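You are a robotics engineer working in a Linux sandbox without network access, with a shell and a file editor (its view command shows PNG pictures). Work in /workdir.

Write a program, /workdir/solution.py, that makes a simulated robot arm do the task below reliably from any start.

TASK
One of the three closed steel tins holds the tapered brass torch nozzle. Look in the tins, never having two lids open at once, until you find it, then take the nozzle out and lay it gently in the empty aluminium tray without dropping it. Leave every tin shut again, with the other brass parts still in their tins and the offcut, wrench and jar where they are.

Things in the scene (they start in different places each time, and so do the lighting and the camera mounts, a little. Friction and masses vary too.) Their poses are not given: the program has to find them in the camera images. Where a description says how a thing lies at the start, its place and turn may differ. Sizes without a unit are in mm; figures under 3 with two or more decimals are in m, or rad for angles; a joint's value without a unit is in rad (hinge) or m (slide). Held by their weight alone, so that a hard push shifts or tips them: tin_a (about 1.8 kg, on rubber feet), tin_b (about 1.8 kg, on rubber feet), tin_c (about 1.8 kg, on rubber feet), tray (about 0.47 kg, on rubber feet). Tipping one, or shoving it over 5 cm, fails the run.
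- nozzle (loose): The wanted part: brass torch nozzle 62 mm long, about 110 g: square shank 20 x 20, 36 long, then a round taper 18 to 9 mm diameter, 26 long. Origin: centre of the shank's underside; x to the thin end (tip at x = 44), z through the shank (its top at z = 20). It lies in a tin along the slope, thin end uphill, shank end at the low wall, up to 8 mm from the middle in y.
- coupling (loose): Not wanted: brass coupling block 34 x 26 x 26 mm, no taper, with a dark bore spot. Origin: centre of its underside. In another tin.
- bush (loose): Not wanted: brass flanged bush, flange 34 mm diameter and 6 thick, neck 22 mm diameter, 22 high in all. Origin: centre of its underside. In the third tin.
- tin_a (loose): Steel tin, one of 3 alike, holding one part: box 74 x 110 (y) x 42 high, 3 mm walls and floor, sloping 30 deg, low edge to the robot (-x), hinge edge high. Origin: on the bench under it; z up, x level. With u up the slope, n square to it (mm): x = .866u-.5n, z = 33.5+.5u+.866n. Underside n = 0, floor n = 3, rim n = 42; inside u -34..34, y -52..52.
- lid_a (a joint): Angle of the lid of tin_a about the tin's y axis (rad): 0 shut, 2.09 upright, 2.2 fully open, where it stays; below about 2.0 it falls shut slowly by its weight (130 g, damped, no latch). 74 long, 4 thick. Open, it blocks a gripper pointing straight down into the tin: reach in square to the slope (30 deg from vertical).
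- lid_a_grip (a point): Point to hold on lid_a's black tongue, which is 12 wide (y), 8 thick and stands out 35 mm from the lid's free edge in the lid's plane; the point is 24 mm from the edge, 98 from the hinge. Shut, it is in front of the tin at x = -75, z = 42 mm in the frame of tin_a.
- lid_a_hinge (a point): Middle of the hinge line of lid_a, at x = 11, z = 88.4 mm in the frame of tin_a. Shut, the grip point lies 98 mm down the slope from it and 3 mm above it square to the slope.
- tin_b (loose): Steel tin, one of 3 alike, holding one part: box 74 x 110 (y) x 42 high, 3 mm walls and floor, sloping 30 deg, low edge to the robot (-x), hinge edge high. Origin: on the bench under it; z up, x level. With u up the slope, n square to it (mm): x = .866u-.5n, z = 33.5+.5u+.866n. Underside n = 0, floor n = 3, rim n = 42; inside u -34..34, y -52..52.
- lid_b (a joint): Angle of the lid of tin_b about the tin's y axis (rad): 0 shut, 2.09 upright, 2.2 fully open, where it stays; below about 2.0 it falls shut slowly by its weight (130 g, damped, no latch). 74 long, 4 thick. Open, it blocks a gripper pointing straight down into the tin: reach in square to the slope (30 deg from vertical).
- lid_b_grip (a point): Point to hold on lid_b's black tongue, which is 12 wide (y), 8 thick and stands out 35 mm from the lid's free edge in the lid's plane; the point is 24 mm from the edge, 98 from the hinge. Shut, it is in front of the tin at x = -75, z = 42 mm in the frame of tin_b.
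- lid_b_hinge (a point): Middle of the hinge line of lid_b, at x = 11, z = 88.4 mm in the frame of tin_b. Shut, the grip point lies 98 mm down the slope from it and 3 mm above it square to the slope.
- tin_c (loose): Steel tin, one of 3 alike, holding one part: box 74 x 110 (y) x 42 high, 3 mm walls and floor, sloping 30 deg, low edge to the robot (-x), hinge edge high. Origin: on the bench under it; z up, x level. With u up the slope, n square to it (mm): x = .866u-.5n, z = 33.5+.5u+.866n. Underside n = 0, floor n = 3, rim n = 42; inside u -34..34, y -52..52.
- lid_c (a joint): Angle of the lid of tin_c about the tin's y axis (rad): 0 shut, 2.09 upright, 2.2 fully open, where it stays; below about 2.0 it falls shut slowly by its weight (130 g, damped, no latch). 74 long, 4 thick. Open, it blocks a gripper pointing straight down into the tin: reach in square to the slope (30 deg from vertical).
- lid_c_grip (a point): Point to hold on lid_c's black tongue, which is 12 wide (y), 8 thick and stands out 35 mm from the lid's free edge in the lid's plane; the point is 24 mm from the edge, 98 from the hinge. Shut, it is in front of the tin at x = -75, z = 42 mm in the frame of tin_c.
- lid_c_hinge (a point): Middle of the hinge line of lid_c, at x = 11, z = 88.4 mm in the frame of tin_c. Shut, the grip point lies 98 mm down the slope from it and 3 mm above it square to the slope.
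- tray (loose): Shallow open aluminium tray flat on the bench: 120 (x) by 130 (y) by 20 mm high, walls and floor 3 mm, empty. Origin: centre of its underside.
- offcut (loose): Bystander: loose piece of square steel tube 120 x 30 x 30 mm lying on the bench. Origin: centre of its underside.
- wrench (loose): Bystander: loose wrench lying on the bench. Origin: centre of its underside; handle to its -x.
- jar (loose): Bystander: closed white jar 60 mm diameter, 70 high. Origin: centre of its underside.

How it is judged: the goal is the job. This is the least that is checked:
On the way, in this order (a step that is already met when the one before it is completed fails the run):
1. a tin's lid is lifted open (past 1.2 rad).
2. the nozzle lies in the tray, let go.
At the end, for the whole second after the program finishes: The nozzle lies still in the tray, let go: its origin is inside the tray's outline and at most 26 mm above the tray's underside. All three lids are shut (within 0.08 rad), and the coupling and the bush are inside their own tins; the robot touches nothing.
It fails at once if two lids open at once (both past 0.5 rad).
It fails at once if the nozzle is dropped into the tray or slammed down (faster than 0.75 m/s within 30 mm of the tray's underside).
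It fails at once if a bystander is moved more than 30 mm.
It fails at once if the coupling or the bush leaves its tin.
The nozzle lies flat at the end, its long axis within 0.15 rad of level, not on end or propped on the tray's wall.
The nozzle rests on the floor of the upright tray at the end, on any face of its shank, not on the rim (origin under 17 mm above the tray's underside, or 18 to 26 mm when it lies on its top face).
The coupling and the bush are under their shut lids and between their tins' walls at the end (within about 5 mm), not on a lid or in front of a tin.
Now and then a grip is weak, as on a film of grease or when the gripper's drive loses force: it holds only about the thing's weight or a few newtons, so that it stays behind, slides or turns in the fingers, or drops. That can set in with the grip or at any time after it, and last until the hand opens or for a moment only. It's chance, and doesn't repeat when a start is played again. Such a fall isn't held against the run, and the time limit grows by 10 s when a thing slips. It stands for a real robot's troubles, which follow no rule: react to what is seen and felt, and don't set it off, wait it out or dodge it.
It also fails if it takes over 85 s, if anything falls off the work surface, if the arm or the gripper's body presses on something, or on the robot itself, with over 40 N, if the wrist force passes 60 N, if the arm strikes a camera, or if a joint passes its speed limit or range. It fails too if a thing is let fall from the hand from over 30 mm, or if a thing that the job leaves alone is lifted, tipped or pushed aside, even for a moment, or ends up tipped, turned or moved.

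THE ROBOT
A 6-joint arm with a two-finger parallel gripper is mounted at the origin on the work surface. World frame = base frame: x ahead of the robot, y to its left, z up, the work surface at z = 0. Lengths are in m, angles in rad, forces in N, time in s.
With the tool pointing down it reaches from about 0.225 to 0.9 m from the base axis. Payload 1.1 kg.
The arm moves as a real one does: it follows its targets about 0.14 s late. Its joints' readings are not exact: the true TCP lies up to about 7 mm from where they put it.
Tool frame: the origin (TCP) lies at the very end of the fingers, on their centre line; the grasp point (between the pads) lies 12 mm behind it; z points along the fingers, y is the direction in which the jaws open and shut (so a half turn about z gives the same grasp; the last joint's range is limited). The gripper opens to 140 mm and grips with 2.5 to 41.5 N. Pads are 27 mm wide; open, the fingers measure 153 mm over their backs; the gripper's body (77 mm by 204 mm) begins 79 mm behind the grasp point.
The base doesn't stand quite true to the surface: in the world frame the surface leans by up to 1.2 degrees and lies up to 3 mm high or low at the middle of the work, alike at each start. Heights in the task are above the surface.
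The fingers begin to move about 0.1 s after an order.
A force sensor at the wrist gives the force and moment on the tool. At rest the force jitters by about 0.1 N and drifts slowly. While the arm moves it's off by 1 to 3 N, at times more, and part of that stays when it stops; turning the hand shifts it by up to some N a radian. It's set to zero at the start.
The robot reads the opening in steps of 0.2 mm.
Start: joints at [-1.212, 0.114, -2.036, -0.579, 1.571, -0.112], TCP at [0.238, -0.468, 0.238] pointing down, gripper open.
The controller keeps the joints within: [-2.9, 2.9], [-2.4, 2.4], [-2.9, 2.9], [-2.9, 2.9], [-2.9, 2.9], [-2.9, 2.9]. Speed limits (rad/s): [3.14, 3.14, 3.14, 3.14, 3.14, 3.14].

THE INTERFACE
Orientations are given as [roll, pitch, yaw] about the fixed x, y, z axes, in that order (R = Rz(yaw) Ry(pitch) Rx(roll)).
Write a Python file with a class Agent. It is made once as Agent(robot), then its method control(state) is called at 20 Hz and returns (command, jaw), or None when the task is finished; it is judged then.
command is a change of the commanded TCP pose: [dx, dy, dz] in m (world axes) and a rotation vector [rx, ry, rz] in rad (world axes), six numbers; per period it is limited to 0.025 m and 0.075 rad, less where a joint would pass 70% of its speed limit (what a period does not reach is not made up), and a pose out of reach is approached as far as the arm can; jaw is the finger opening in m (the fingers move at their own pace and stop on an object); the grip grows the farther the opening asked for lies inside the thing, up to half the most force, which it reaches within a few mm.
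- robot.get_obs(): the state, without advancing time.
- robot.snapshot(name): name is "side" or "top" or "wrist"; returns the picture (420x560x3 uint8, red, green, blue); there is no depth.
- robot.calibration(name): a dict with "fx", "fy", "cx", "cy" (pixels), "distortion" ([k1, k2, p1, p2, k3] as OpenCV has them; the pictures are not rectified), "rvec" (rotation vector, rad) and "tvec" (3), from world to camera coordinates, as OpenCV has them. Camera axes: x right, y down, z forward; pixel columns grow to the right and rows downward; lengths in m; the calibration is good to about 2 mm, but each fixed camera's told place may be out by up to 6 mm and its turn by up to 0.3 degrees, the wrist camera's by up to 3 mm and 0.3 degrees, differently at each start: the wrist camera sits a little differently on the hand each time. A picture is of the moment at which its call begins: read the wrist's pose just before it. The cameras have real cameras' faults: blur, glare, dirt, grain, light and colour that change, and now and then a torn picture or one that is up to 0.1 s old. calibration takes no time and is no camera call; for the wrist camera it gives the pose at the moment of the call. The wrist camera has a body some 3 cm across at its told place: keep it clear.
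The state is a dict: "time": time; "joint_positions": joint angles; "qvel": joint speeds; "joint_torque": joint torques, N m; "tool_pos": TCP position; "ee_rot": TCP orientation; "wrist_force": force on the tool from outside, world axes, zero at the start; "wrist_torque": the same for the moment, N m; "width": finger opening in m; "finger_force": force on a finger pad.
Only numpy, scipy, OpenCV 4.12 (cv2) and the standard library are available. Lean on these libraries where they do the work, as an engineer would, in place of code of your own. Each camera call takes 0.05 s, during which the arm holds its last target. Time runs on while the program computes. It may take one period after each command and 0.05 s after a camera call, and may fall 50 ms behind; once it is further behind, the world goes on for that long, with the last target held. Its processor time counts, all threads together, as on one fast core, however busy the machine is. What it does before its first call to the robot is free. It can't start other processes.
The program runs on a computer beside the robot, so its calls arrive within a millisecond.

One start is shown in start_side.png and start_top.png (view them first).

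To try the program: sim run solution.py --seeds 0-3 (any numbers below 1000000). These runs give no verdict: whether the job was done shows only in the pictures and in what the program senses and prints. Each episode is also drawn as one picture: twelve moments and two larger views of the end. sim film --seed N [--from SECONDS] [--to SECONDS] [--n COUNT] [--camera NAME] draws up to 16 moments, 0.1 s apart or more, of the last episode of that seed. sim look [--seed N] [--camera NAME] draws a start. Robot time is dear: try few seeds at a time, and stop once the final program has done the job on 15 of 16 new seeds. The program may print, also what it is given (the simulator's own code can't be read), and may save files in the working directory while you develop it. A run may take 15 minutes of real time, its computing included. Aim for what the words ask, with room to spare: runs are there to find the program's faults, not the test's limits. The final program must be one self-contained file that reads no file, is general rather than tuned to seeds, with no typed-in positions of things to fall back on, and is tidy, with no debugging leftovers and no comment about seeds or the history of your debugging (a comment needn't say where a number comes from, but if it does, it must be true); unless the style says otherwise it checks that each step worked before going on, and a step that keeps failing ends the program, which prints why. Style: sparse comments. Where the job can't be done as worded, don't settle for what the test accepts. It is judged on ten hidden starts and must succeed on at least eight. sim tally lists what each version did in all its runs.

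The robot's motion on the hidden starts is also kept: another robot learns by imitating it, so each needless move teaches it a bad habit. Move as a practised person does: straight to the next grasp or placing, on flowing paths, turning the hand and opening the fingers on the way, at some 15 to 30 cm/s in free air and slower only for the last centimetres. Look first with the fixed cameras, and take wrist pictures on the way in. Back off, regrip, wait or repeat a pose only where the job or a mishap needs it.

View /workdir/start_side.png

View /workdir/start_top.png

```bash
cd /workdir; ls -la; sim --help; nproc; python3 -c "import sys,numpy,scipy,cv2;print(sys.version,numpy.__version__,scipy.__version__,cv2.__version__)"
```

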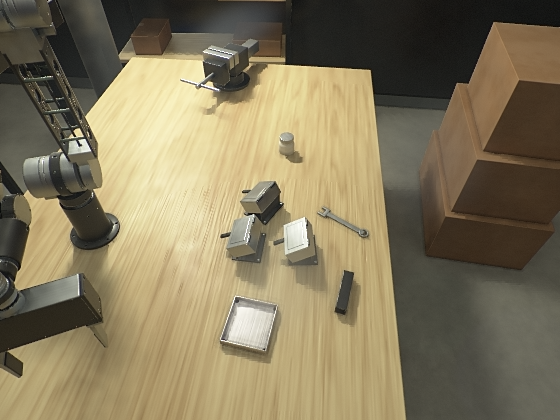

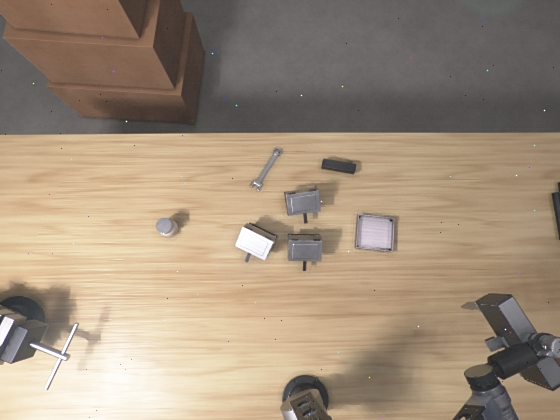

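```text
total 556
drwxr-xr-x  3 agent agent   4096 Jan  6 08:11 .
drwxr-xr-x 23 root  root    4096 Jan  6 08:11 ..
drwxr-xr-x  2 agent agent   4096 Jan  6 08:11 pics
-rw-r--r--  1 agent agent 298680 Jan  1  1970 start_side.png
-rw-r--r--  1 agent agent 257459 Jan  1  1970 start_top.png
usage: sim [-h] {run,look,film,tally} ...

positional arguments:
  {run,look,film,tally}

options:
  -h, --help            show this help message and exit
4
3.13.15 (main, Aug  5 2026, 12:25:43) [GCC 15.3.0] 2.3.5 1.16.1 4.12.0
```

```bash
cd /workdir; for c in run look film tally; do sim $c --help; done; ls pics; sim tally
```

```bash
cd /workdir; for s in 1 2 3 4 5 6; do sim look --seed $s; done; sim look --seed 1 --camera wrist; ls pics
```

```text
usage: sim run [-h] [--seeds SEEDS] [--film] program

positional arguments:
  program

options:
  -h, --help     show this help message and exit
  --seeds SEEDS
  --film
usage: sim look [-h] [--seed SEED] [--camera CAMERA]

options:
  -h, --help       show this help message and exit
  --seed SEED
  --camera CAMERA
usage: sim film [-h] [--seed SEED] [--from START] [--to STOP] [--n N]
                [--camera CAMERA]

options:
  -h, --help       show this help message and exit
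  --seed SEED
  --from START
  --to STOP
  --n N
  --camera CAMERA
usage: sim tally [-h] [program]

positional arguments:
  program

options:
  -h, --help  show this help message and exit
no runs yet
```

```text
picture: /workdir/pics/look_1.png
picture: /workdir/pics/look_2.png
picture: /workdir/pics/look_3.png
picture: /workdir/pics/look_4.png
picture: /workdir/pics/look_5.png
picture: /workdir/pics/look_6.png
picture: /workdir/pics/look_7.png
look_1.png
look_2.png
look_3.png
look_4.png
look_5.png
look_6.png
look_7.png
```

```bash
cd /workdir; python3 -c "
import cv2
for i in range(1,8): print(cv2.imread(f'pics/look_{i}.png').shape)"
```

View /workdir/pics/look_1.png

View /workdir/pics/look_7.png

```text
(420, 560, 3)
(420, 560, 3)
(420, 560, 3)
(420, 560, 3)
(420, 560, 3)
(420, 560, 3)
(420, 560, 3)
```

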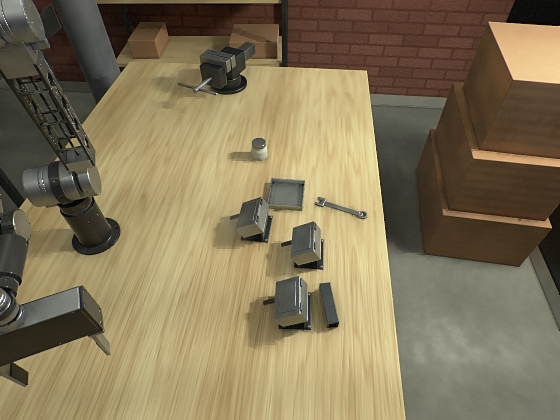

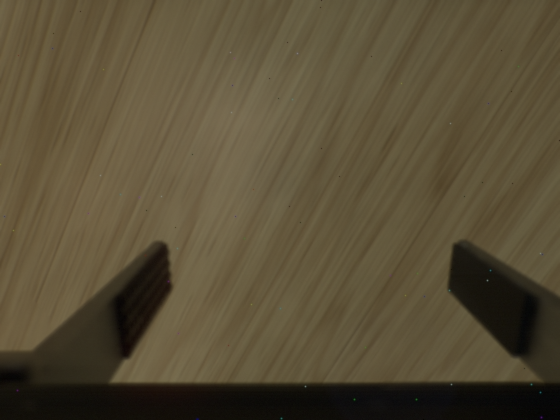

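```bash
cd /workdir; mkdir -p d; cat > probe0.py <<'E'
import numpy as np, cv2, pickle, glob
class Agent:
    def __init__(s, robot):
        s.r=robot
        n=len(glob.glob('/workdir/d/s*.pkl'))
        D={'obs':robot.get_obs()}
        for c in ['top','side','wrist']:
            D[c]=[robot.snapshot(c) for _ in range(3)]
            D[c+'_cal']=robot.calibration(c)
        D['obs2']=robot.get_obs()
        pickle.dump(D,open(f'/workdir/d/s{n:02d}.pkl','wb'))
        if n<2:
            for k,v in D.items():
                if k not in ('top','side','wrist'): print(k,v)
    def control(s,st): return None
E
time sim run probe0.py --seeds 0-11; ls d pics
```

```text
seed 0: ran (1.75 s)
  peaks (forces smoothed over 0.04 s; joint_speed as a share of its limit): {'wrist_N': 0.05, 'joint_speed': 0.0}
  printed:
    obs {'time': 0.0, 'joint_positions': array([-1.21200871,  0.11447831, -2.03572909, -0.57775648,  1.57079812,
           -0.11200414]), 'qvel': array([ 0.00152338, -0.0006067 , -0.00280825, -0.00014482, -0.00215525,
           -0.0001444 ]), 'joint_torque': array([ 1.23577257e-01, -1.28242055e+01,  1.11331939e+01, -2.14839177e+00,
            1.31686971e-03,  2.64968250e-03]), 'tool_pos': array([ 0.23805277, -0.46766032,  0.23796116]), 'ee_rot': array([-3.14140594e+00,  1.64401877e-03, -1.10000442e+00]), 'wrist_force': array([0., 0., 0.]), 'wrist_torque': array([-6.94845687e-05, -9.77670080e-04,  5.91402799e-04]), 'finger_force': 0.0, 'width': 0.13959}
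    top_cal {'fx': 341.8625, 'fy': 341.38124999999997, 'cx': 283.56, 'cy': 212.11625, 'distortion': array([-0.05513,  0.06234, -0.00062,  0.00087, -0.02063]), 'rvec': array([ 2.13602472, -2.08866387,  0.22357219]), 'tvec': array([0.06241783, 0.61650883, 1.1052128 ])}
    side_cal {'fx': 378.0991666666667, 'fy': 377.6208333333334, 'cx': 283.57166666666666, 'cy': 209.75083333333333, 'distortion': array([-0.0562 ,  0.06441,  0.0006 ,  0.00081, -0.02084]), 'rvec': array([ 2.43066539,  0.04454195, -0.04501622]), 'tvec': array([-0.61475662,  0.09414059,  1.1933522 ])}
    wrist_cal {'fx': 373.2866666666667, 'fy': 373.065, 'cx': 279.5, 'cy': 209.5, 'distortion': array([-0.05839,  0.055  ,  0.     ,  0.     ,  0.     ]), 'rvec': array([-0.71615565,  2.97605201,  0.37483887]), 'tvec': array([0.01547133, 0.47610505, 0.54566328])}
    obs2 {'time': 0.45, 'joint_positions': array([-1.21200767,  0.11447891, -2.03570244, -0.577758  ,  1.57079904,
           -0.11199917]), 'qvel': array([ 3.01934615e-03,  1.03741382e-03,  1.98340113e-03, -2.12523811e-03,
            5.30149123e-05, -2.38533580e-03]), 'joint_torque': array([ 1.21332424e-01, -1.28372367e+01,  1.11407078e+01, -2.13474194e+00,
            7.07816437e-03, -4.03933811e-03]), 'tool_pos': array([ 0.23805771, -0.46767134,  0.23797364]), 'ee_rot': array([-3.14140811e+00,  1.61652831e-03, -1.10000835e+00]), 'wrist_force': array([ 0.14369808, -0.04522987,  0.10500682]), 'wrist_torque': array([ 0.00875683,  0.00259045, -0.00556744]), 'finger_force': 0.0, 'width': 0.13959}
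seed 1: ran (1.75 s)
  peaks (forces smoothed over 0.04 s; joint_speed as a share of its limit): {'wrist_N': 0.05, 'joint_speed': 0.0}
  printed:
    obs {'time': 0.0, 'joint_positions': array([-1.21200665,  0.11448019, -2.03573196, -0.57775853,  1.5707987 ,
           -0.1119987 ]), 'qvel': array([-0.00021915,  0.00062166, -0.00243659,  0.00079904,  0.00269366,
            0.00205427]), 'joint_torque': array([ 1.25006701e-01, -1.28328493e+01,  1.11364564e+01, -2.14741284e+00,
            8.60099714e-03,  6.15142885e-03]), 'tool_pos': array([ 0.23805358, -0.46765903,  0.23795913]), 'ee_rot': array([-3.14140507e+00,  1.64664391e-03, -1.10000780e+00]), 'wrist_force': array([0., 0., 0.]), 'wrist_torque': array([0.01133175, 0.00755407, 0.00426993]), 'finger_force': 0.0, 'width': 0.13959}
    top_cal {'fx': 341.8625, 'fy': 341.38124999999997, 'cx': 283.56, 'cy': 212.11625, 'distortion': array([-0.05513,  0.06234, -0.00062,  0.00087, -0.02063]), 'rvec': array([ 1.99133398, -2.22801933,  0.24316926]), 'tvec': array([0.13675549, 0.60621566, 1.08569923])}
    side_cal {'fx': 378.0991666666667, 'fy': 377.6208333333334, 'cx': 283.57166666666666, 'cy': 209.75083333333333, 'distortion': array([-0.0562 ,  0.06441,  0.0006 ,  0.00081, -0.02084]), 'rvec': array([ 2.41374882,  0.10155175, -0.0605383 ]), 'tvec': array([-0.6024368 ,  0.0836466 ,  1.20761001])}
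    wrist_cal {'fx': 373.2866666666667, 'fy': 373.065, 'cx': 279.5, 'cy': 209.5, 'distortion': array([-0.05839,  0.055  ,  0.     ,  0.     ,  0.     ]), 'rvec': array([-0.71615565,  2.97605201,  0.37483887]), 'tvec': array([0.01547128, 0.47610607, 0.54565924])}
    obs2 {'time': 0.45, 'joint_positions': array([-1.21200673,  0.11447863, -2.03570269, -0.57775651,  1.57080056,
           -0.11199991]), 'qvel': array([-0.0003144 ,  0.00066494, -0.0004752 ,  0.00065281,  0.00133737,
            0.00053925]), 'joint_torque': array([ 1.16127572e-01, -1.28428700e+01,  1.11286255e+01, -2.13680304e+00,
            9.64890185e-03, -1.15819664e-03]), 'tool_pos': array([ 0.23805832, -0.46767056,  0.23797344]), 'ee_rot': array([-3.14140644e+00,  1.61780517e-03, -1.10000668e+00]), 'wrist_force': array([-0.00148697, -0.03107138,  0.2536831 ]), 'wrist_torque': array([-0.00537988, -0.00317297,  0.0070479 ]), 'finger_force': 0.0, 'width': 0.13959}
seed 2: ran (1.75 s)
  peaks (forces smoothed over 0.04 s; joint_speed as a share of its limit): {'wrist_N': 0.05, 'joint_speed': 0.0}
  printed:
    obs {'time': 0.0, 'joint_positions': array([-1.21200389,  0.11448026, -2.03573063, -0.57775668,  1.57079646,
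           -0.11199705]), 'qvel': array([-0.00053338, -0.0009516 ,  0.00131759,  0.00181308,  0.00147268,
           -0.00199725]), 'joint_torque': array([ 1.23600937e-01, -1.28386598e+01,  1.11329363e+01, -2.14852317e+00,
            1.91499429e-03, -4.73527783e-03]), 'tool_pos': array([ 0.23805444, -0.4676587 ,  0.23795944]), 'ee_rot': array([-3.14140723e+00,  1.64749360e-03, -1.10000668e+00]), 'wrist_force': array([0., 0., 0.]), 'wrist_torque': array([-0.00017396,  0.00164626,  0.00124143]), 'finger_force': 0.0, 'width': 0.13959}
    top_cal {'fx': 341.8625, 'fy': 341.38124999999997, 'cx': 283.56, 'cy': 212.11625, 'distortion': array([-0.05513,  0.06234, -0.00062,  0.00087, -0.02063]), 'rvec': array([ 2.24249411, -1.95359561,  0.20726661]), 'tvec': array([0.01761616, 0.61811392, 1.08596914])}
    side_cal {'fx': 378.0991666666667, 'fy': 377.6208333333334, 'cx': 283.57166666666666, 'cy': 209.75083333333333, 'distortion': array([-0.0562 ,  0.06441,  0.0006 ,  0.00081, -0.02084]), 'rvec': array([ 2.41061241,  0.09675277, -0.02464606]), 'tvec': array([-0.62181013,  0.09742056,  1.18869163])}
    wrist_cal {'fx': 373.2866666666667, 'fy': 373.065, 'cx': 279.5, 'cy': 209.5, 'distortion': array([-0.05839,  0.055  ,  0.     ,  0.     ,  0.     ]), 'rvec': array([-0.71615565,  2.97605201,  0.37483887]), 'tvec': array([0.01547069, 0.47611206, 0.5456561 ])}
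    obs2 {'time': 0.45, 'joint_positions': array([-1.21200879,  0.11447963, -2.03570223, -0.57775827,  1.57079848,
           -0.11199949]), 'qvel': array([ 0.00062392, -0.00061632,  0.00084535, -0.00068355, -0.00021363,
            0.00067597]), 'joint_torque': array([ 1.16495482e-01, -1.28459543e+01,  1.11316663e+01, -2.12906631e+00,
            7.85485332e-03, -6.87560159e-03]), 'tool_pos': array([ 0.23805712, -0.46767179,  0.23797341]), 'ee_rot': array([-3.14140864e+00,  1.61682096e-03, -1.10000916e+00]), 'wrist_force': array([ 0.06591603,  0.10615819, -0.10276345]), 'wrist_torque': array([-0.00780691, -0.00442457,  0.00927081]), 'finger_force': 0.0, 'width': 0.13959}
seed 3: ran (1.75 s)
  peaks (forces smoothed over 0.04 s; joint_speed as a share of its limit): {'wrist_N': 0.05, 'joint_speed': 0.0}
  printed:
    obs {'time': 0.0, 'joint_positions': array([-1.21200588,  0.11447989, -2.03573269, -0.57775691,  1.57080147,
           -0.11199978]), 'qvel': array([-9.48358326e-04,  1.43647884e-03, -9.04702020e-06,  2.31467942e-03,
           -5.51959557e-04, -1.40550449e-03]), 'joint_torque': array([ 1.18083866e-01, -1.28484220e+01,  1.11314512e+01, -2.14112788e+00,
            5.02556821e-03, -9.32314369e-04]), 'tool_pos': array([ 0.2380543 , -0.46765797,  0.2379587 ]), 'ee_rot': array([-3.14140209e+00,  1.64837500e-03, -1.10000595e+00]), 'wrist_force': array([0., 0., 0.]), 'wrist_torque': array([-0.00892086,  0.00139725,  0.0068006 ]), 'finger_force': 0.0, 'width': 0.13959}
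    top_cal {'fx': 341.8625, 'fy': 341.38124999999997, 'cx': 283.56, 'cy': 212.11625, 'distortion': array([-0.05513,  0.06234, -0.00062,  0.00087, -0.02063]), 'rvec': array([ 2.14754779, -2.11671606,  0.17479844]), 'tvec': array([0.06214518, 0.59842516, 1.14041775])}
    side_cal {'fx': 378.0991666666667, 'fy': 377.6208333333334, 'cx': 283.57166666666666, 'cy': 209.75083333333333, 'distortion': array([-0.0562 ,  0.06441,  0.0006 ,  0.00081, -0.02084]), 'rvec': array([ 2.41824571,  0.11689289, -0.04588643]), 'tvec': array([-0.61334249,  0.07570944,  1.19338112])}
    wrist_cal {'fx': 373.2866666666667, 'fy': 373.065, 'cx': 279.5, 'cy': 209.5, 'distortion': array([-0.05839,  0.055  ,  0.     ,  0.     ,  0.     ]), 'rvec': array([-0.71615565,  2.97605201,  0.37483887]), 'tvec': array([0.0154711 , 0.4761074 , 0.54566121])}
    obs2 {'time': 0.45, 'joint_positions': array([-1.21200687,  0.11448173, -2.03570135, -0.57775566,  1.57080001,
           -0.11200241]), 'qvel': array([-1.90630529e-03,  6.36057727e-06, -1.21011275e-03,  1.19120777e-03,
           -9.26376911e-04,  4.82718344e-05]), 'joint_torque': array([ 1.22115636e-01, -1.28444464e+01,  1.11372607e+01, -2.14876042e+00,
            4.78665374e-04, -1.26172434e-03]), 'tool_pos': array([ 0.23805827, -0.46767099,  0.23797233]), 'ee_rot': array([-3.14140669e+00,  1.62046083e-03, -1.10000432e+00]), 'wrist_force': array([-0.14102732,  0.02220058, -0.14784905]), 'wrist_torque': array([-0.00068465,  0.0017936 , -0.00807986]), 'finger_force': 0.0, 'width': 0.13959}
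seed 4: ran (1.75 s)
  peaks (forces smoothed over 0.04 s; joint_speed as a share of its limit): {'wrist_N': 0.05, 'joint_speed': 0.0}
  printed:
    obs {'time': 0.0, 'joint_positions': array([-1.21200617,  0.11448028, -2.03573122, -0.57775526,  1.57079913,
           -0.11199992]), 'qvel': array([-1.20846584e-05,  7.74160250e-04, -1.00154608e-03, -2.20861980e-04,
           -1.21719563e-03,  4.55001037e-04]), 'joint_torque': array([ 1.22451361e-01, -1.28437743e+01,  1.11314217e+01, -2.14590914e+00,
           -3.98008620e-03, -3.59417147e-03]), 'tool_pos': array([ 0.23805374, -0.46765847,  0.23795894]), 'ee_rot': array([-3.14140435e+00,  1.64919486e-03, -1.10000609e+00]), 'wrist_force': array([0., 0., 0.]), 'wrist_torque': array([ 0.00158249, -0.00295978,  0.01385034]), 'finger_force': 0.0, 'width': 0.13959}
    top_cal {'fx': 341.8625, 'fy': 341.38124999999997, 'cx': 283.56, 'cy': 212.11625, 'distortion': array([-0.05513,  0.06234, -0.00062,  0.00087, -0.02063]), 'rvec': array([ 2.07806142, -2.14208104,  0.21943094]), 'tvec': array([0.0853815 , 0.63013492, 1.10703555])}
    side_cal {'fx': 378.0991666666667, 'fy': 377.6208333333334, 'cx': 283.57166666666666, 'cy': 209.75083333333333, 'distortion': array([-0.0562 ,  0.06441,  0.0006 ,  0.00081, -0.02084]), 'rvec': array([ 2.43847053,  0.00673875, -0.03489625]), 'tvec': array([-0.62627228,  0.10414213,  1.17262938])}
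    wrist_cal {'fx': 373.2866666666667, 'fy': 373.065, 'cx': 279.5, 'cy': 209.5, 'distortion': array([-0.05839,  0.055  ,  0.     ,  0.     ,  0.     ]), 'rvec': array([-0.71615565,  2.97605201,  0.37483887]), 'tvec': array([0.01547148, 0.47610438, 0.54565854])}
    obs2 {'time': 0.45, 'joint_positions': array([-1.2120061 ,  0.11447751, -2.03570441, -0.57775618,  1.57079927,
           -0.11200032]), 'qvel': array([ 3.82910117e-04,  4.58695602e-04,  6.00287464e-04, -3.19959140e-05,
           -9.27939700e-04,  3.62937584e-04]), 'joint_torque': array([ 1.14506243e-01, -1.28426878e+01,  1.11348089e+01, -2.14343350e+00,
           -4.16200888e-04, -6.57928976e-03]), 'tool_pos': array([ 0.23805805, -0.46766975,  0.23797316]), 'ee_rot': array([-3.14140762e+00,  1.61887306e-03, -1.10000563e+00]), 'wrist_force': array([0.13509846, 0.07887776, 0.1800341 ]), 'wrist_torque': array([ 0.00465908, -0.00332562,  0.00825847]), 'finger_force': 0.0, 'width': 0.13959}
seed 5: ran (1.75 s)
  peaks (forces smoothed over 0.04 s; joint_speed as a share of its limit): {'wrist_N': 0.05, 'joint_speed': 0.0}
  printed:
    obs {'time': 0.0, 'joint_positions': array([-1.21200573,  0.1144781 , -2.03573175, -0.57776005,  1.57079952,
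           -0.11200251]), 'qvel': array([ 0.00094803,  0.00283685, -0.0015133 , -0.00134513,  0.00072245,
           -0.00018402]), 'joint_torque': array([ 1.23103380e-01, -1.28558556e+01,  1.11248193e+01, -2.14287095e+00,
           -5.74927680e-03,  3.08184809e-03]), 'tool_pos': array([ 0.23805435, -0.46765917,  0.23796056]), 'ee_rot': array([-3.14140467e+00,  1.64275915e-03, -1.10000307e+00]), 'wrist_force': array([0., 0., 0.]), 'wrist_torque': array([-0.01332944, -0.00468811, -0.00113719]), 'finger_force': 0.0, 'width': 0.13959}
    top_cal {'fx': 341.8625, 'fy': 341.38124999999997, 'cx': 283.56, 'cy': 212.11625, 'distortion': array([-0.05513,  0.06234, -0.00062,  0.00087, -0.02063]), 'rvec': array([ 2.08025816, -2.15579075,  0.21708324]), 'tvec': array([0.08814387, 0.60821816, 1.12366347])}
    side_cal {'fx': 378.0991666666667, 'fy': 377.6208333333334, 'cx': 283.57166666666666, 'cy': 209.75083333333333, 'distortion': array([-0.0562 ,  0.06441,  0.0006 ,  0.00081, -0.02084]), 'rvec': array([ 2.41370657,  0.08522042, -0.05868437]), 'tvec': array([-0.59827752,  0.10376062,  1.21737311])}
    wrist_cal {'fx': 373.2866666666667, 'fy': 373.065, 'cx': 279.5, 'cy': 209.5, 'distortion': array([-0.05839,  0.055  ,  0.     ,  0.     ,  0.     ]), 'rvec': array([-0.71615565,  2.97605201,  0.37483887]), 'tvec': array([0.01547069, 0.47611161, 0.54565875])}
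    obs2 {'time': 0.45, 'joint_positions': array([-1.21200845,  0.11448001, -2.03570409, -0.57775644,  1.57079766,
           -0.11199927]), 'qvel': array([ 0.00078796, -0.00021709,  0.00194402, -0.00012324, -0.00069086,
            0.00084701]), 'joint_torque': array([ 1.24923578e-01, -1.28389047e+01,  1.11324579e+01, -2.13672813e+00,
           -3.78079316e-03, -7.04255142e-04]), 'tool_pos': array([ 0.23805666, -0.46767061,  0.23797205]), 'ee_rot': array([-3.14140900e+00,  1.62096399e-03, -1.10000903e+00]), 'wrist_force': array([-0.18938626,  0.0058484 ,  0.03886786]), 'wrist_torque': array([-0.01451621,  0.00692527,  0.00546078]), 'finger_force': 0.0, 'width': 0.13959}
seed 6: ran (1.75 s)
  peaks (forces smoothed over 0.04 s; joint_speed as a share of its limit): {'wrist_N': 0.05, 'joint_speed': 0.0}
  printed:
    obs {'time': 0.0, 'joint_positions': array([-1.2120089 ,  0.11447776, -2.03573182, -0.57775779,  1.57079578,
           -0.1119974 ]), 'qvel': array([-1.09890093e-03,  2.34999487e-03, -9.91738929e-05, -4.19823429e-04,
           -8.61438262e-04,  6.42991268e-04]), 'joint_torque': array([ 1.20401615e-01, -1.28444700e+01,  1.11325001e+01, -2.13973184e+00,
            8.22353761e-03,  2.96054470e-03]), 'tool_pos': array([ 0.23805186, -0.46765971,  0.23796035]), 'ee_rot': array([-3.14140818e+00,  1.64515640e-03, -1.10001134e+00]), 'wrist_force': array([0., 0., 0.]), 'wrist_torque': array([ 0.00164867, -0.00892027,  0.00615086]), 'finger_force': 0.0, 'width': 0.13959}
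    top_cal {'fx': 341.8625, 'fy': 341.38124999999997, 'cx': 283.56, 'cy': 212.11625, 'distortion': array([-0.05513,  0.06234, -0.00062,  0.00087, -0.02063]), 'rvec': array([ 2.08743699, -2.12073929,  0.25278832]), 'tvec': array([0.07754579, 0.62712794, 1.07489389])}
    side_cal {'fx': 378.0991666666667, 'fy': 377.6208333333334, 'cx': 283.57166666666666, 'cy': 209.75083333333333, 'distortion': array([-0.0562 ,  0.06441,  0.0006 ,  0.00081, -0.02084]), 'rvec': array([ 2.42231198,  0.0642507 , -0.03508231]), 'tvec': array([-0.62144566,  0.10168806,  1.16578924])}
    wrist_cal {'fx': 373.2866666666667, 'fy': 373.065, 'cx': 279.5, 'cy': 209.5, 'distortion': array([-0.05839,  0.055  ,  0.     ,  0.     ,  0.     ]), 'rvec': array([-0.71615565,  2.97605201,  0.37483887]), 'tvec': array([0.01547126, 0.47610616, 0.54565987])}
    obs2 {'time': 0.45, 'joint_positions': array([-1.21200585,  0.11448017, -2.0357019 , -0.57775468,  1.57079652,
           -0.11200099]), 'qvel': array([ 7.95526921e-05, -1.05647959e-03,  2.70593407e-03, -1.04759149e-04,
            5.16447063e-05,  8.94620690e-04]), 'joint_torque': array([ 1.19669988e-01, -1.28513779e+01,  1.11358523e+01, -2.14044586e+00,
            4.19297477e-03, -1.76654723e-02]), 'tool_pos': array([ 0.23805782, -0.4676706 ,  0.23797273]), 'ee_rot': array([-3.14141016e+00,  1.62082165e-03, -1.10000472e+00]), 'wrist_force': array([-0.12823837, -0.15147624,  0.15847966]), 'wrist_torque': array([-0.00919051,  0.00067776,  0.00267142]), 'finger_force': 0.0, 'width': 0.13959}
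seed 7: ran (1.75 s)
  peaks (forces smoothed over 0.04 s; joint_speed as a share of its limit): {'wrist_N': 0.05, 'joint_speed': 0.0}
  printed:
    obs {'time': 0.0, 'joint_positions': array([-1.21200814,  0.11448035, -2.03573226, -0.57776084,  1.57079915,
           -0.11200184]), 'qvel': array([-0.00074151,  0.00027265, -0.00015167,  0.00113085,  0.00203526,
           -0.00160097]), 'joint_torque': array([ 1.22280199e-01, -1.28370381e+01,  1.11271573e+01, -2.13344546e+00,
           -3.13586357e-03, -9.15408589e-03]), 'tool_pos': array([ 0.23805312, -0.46765972,  0.23795926]), 'ee_rot': array([-3.14140483e+00,  1.64476244e-03, -1.10000615e+00]), 'wrist_force': array([0., 0., 0.]), 'wrist_torque': array([ 0.01051187, -0.00366399, -0.00970565]), 'finger_force': 0.0, 'width': 0.13959}
    top_cal {'fx': 341.8625, 'fy': 341.38124999999997, 'cx': 283.56, 'cy': 212.11625, 'distortion': array([-0.05513,  0.06234, -0.00062,  0.00087, -0.02063]), 'rvec': array([ 2.20526077, -1.98661076,  0.23586958]), 'tvec': array([0.02975987, 0.62447375, 1.08637138])}
    side_cal {'fx': 378.0991666666667, 'fy': 377.6208333333334, 'cx': 283.57166666666666, 'cy': 209.75083333333333, 'distortion': array([-0.0562 ,  0.06441,  0.0006 ,  0.00081, -0.02084]), 'rvec': array([ 2.42133003,  0.03556209, -0.05454352]), 'tvec': array([-0.60101734,  0.10254243,  1.19409453])}
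    wrist_cal {'fx': 373.2866666666667, 'fy': 373.065, 'cx': 279.5, 'cy': 209.5, 'distortion': array([-0.05839,  0.055  ,  0.     ,  0.     ,  0.     ]), 'rvec': array([-0.71615565,  2.97605201,  0.37483887]), 'tvec': array([0.01547149, 0.47610479, 0.54565556])}
    obs2 {'time': 0.45, 'joint_positions': array([-1.21200446,  0.11447875, -2.0357044 , -0.57775393,  1.57079895,
           -0.11199952]), 'qvel': array([ 0.00108877, -0.00208746,  0.00249564, -0.00186306,  0.00173189,
            0.00110302]), 'joint_torque': array([ 1.18673918e-01, -1.28449611e+01,  1.11394204e+01, -2.14234582e+00,
            6.64885612e-03,  4.43169020e-03]), 'tool_pos': array([ 0.23805855, -0.46766888,  0.23797217]), 'ee_rot': array([-3.14140755e+00,  1.62237733e-03, -1.10000480e+00]), 'wrist_force': array([ 0.1367745 ,  0.02453136, -0.12901781]), 'wrist_torque': array([-0.00313849,  0.00101412,  0.00778344]), 'finger_force': 0.0, 'width': 0.13959}
seed 8: ran (1.75 s)
  peaks (forces smoothed over 0.04 s; joint_speed as a share of its limit): {'wrist_N': 0.05, 'joint_speed': 0.0}
seed 9: ran (1.75 s)
  peaks (forces smoothed over 0.04 s; joint_speed as a share of its limit): {'wrist_N': 0.05, 'joint_speed': 0.0}
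seed 10: ran (1.75 s)
  peaks (forces smoothed over 0.04 s; joint_speed as a share of its limit): {'wrist_N': 0.05, 'joint_speed': 0.0}
seed 11: ran (1.75 s)
  peaks (forces smoothed over 0.04 s; joint_speed as a share of its limit): {'wrist_N': 0.05, 'joint_speed': 0.0}
12 run
d:
s00.pkl
s01.pkl
s02.pkl

pics:
look_1.png
look_2.png
look_3.png
look_4.png
look_5.png
look_6.png
look_7.png

real	0m19.676s
user	0m0.032s
sys	0m0.000s
```

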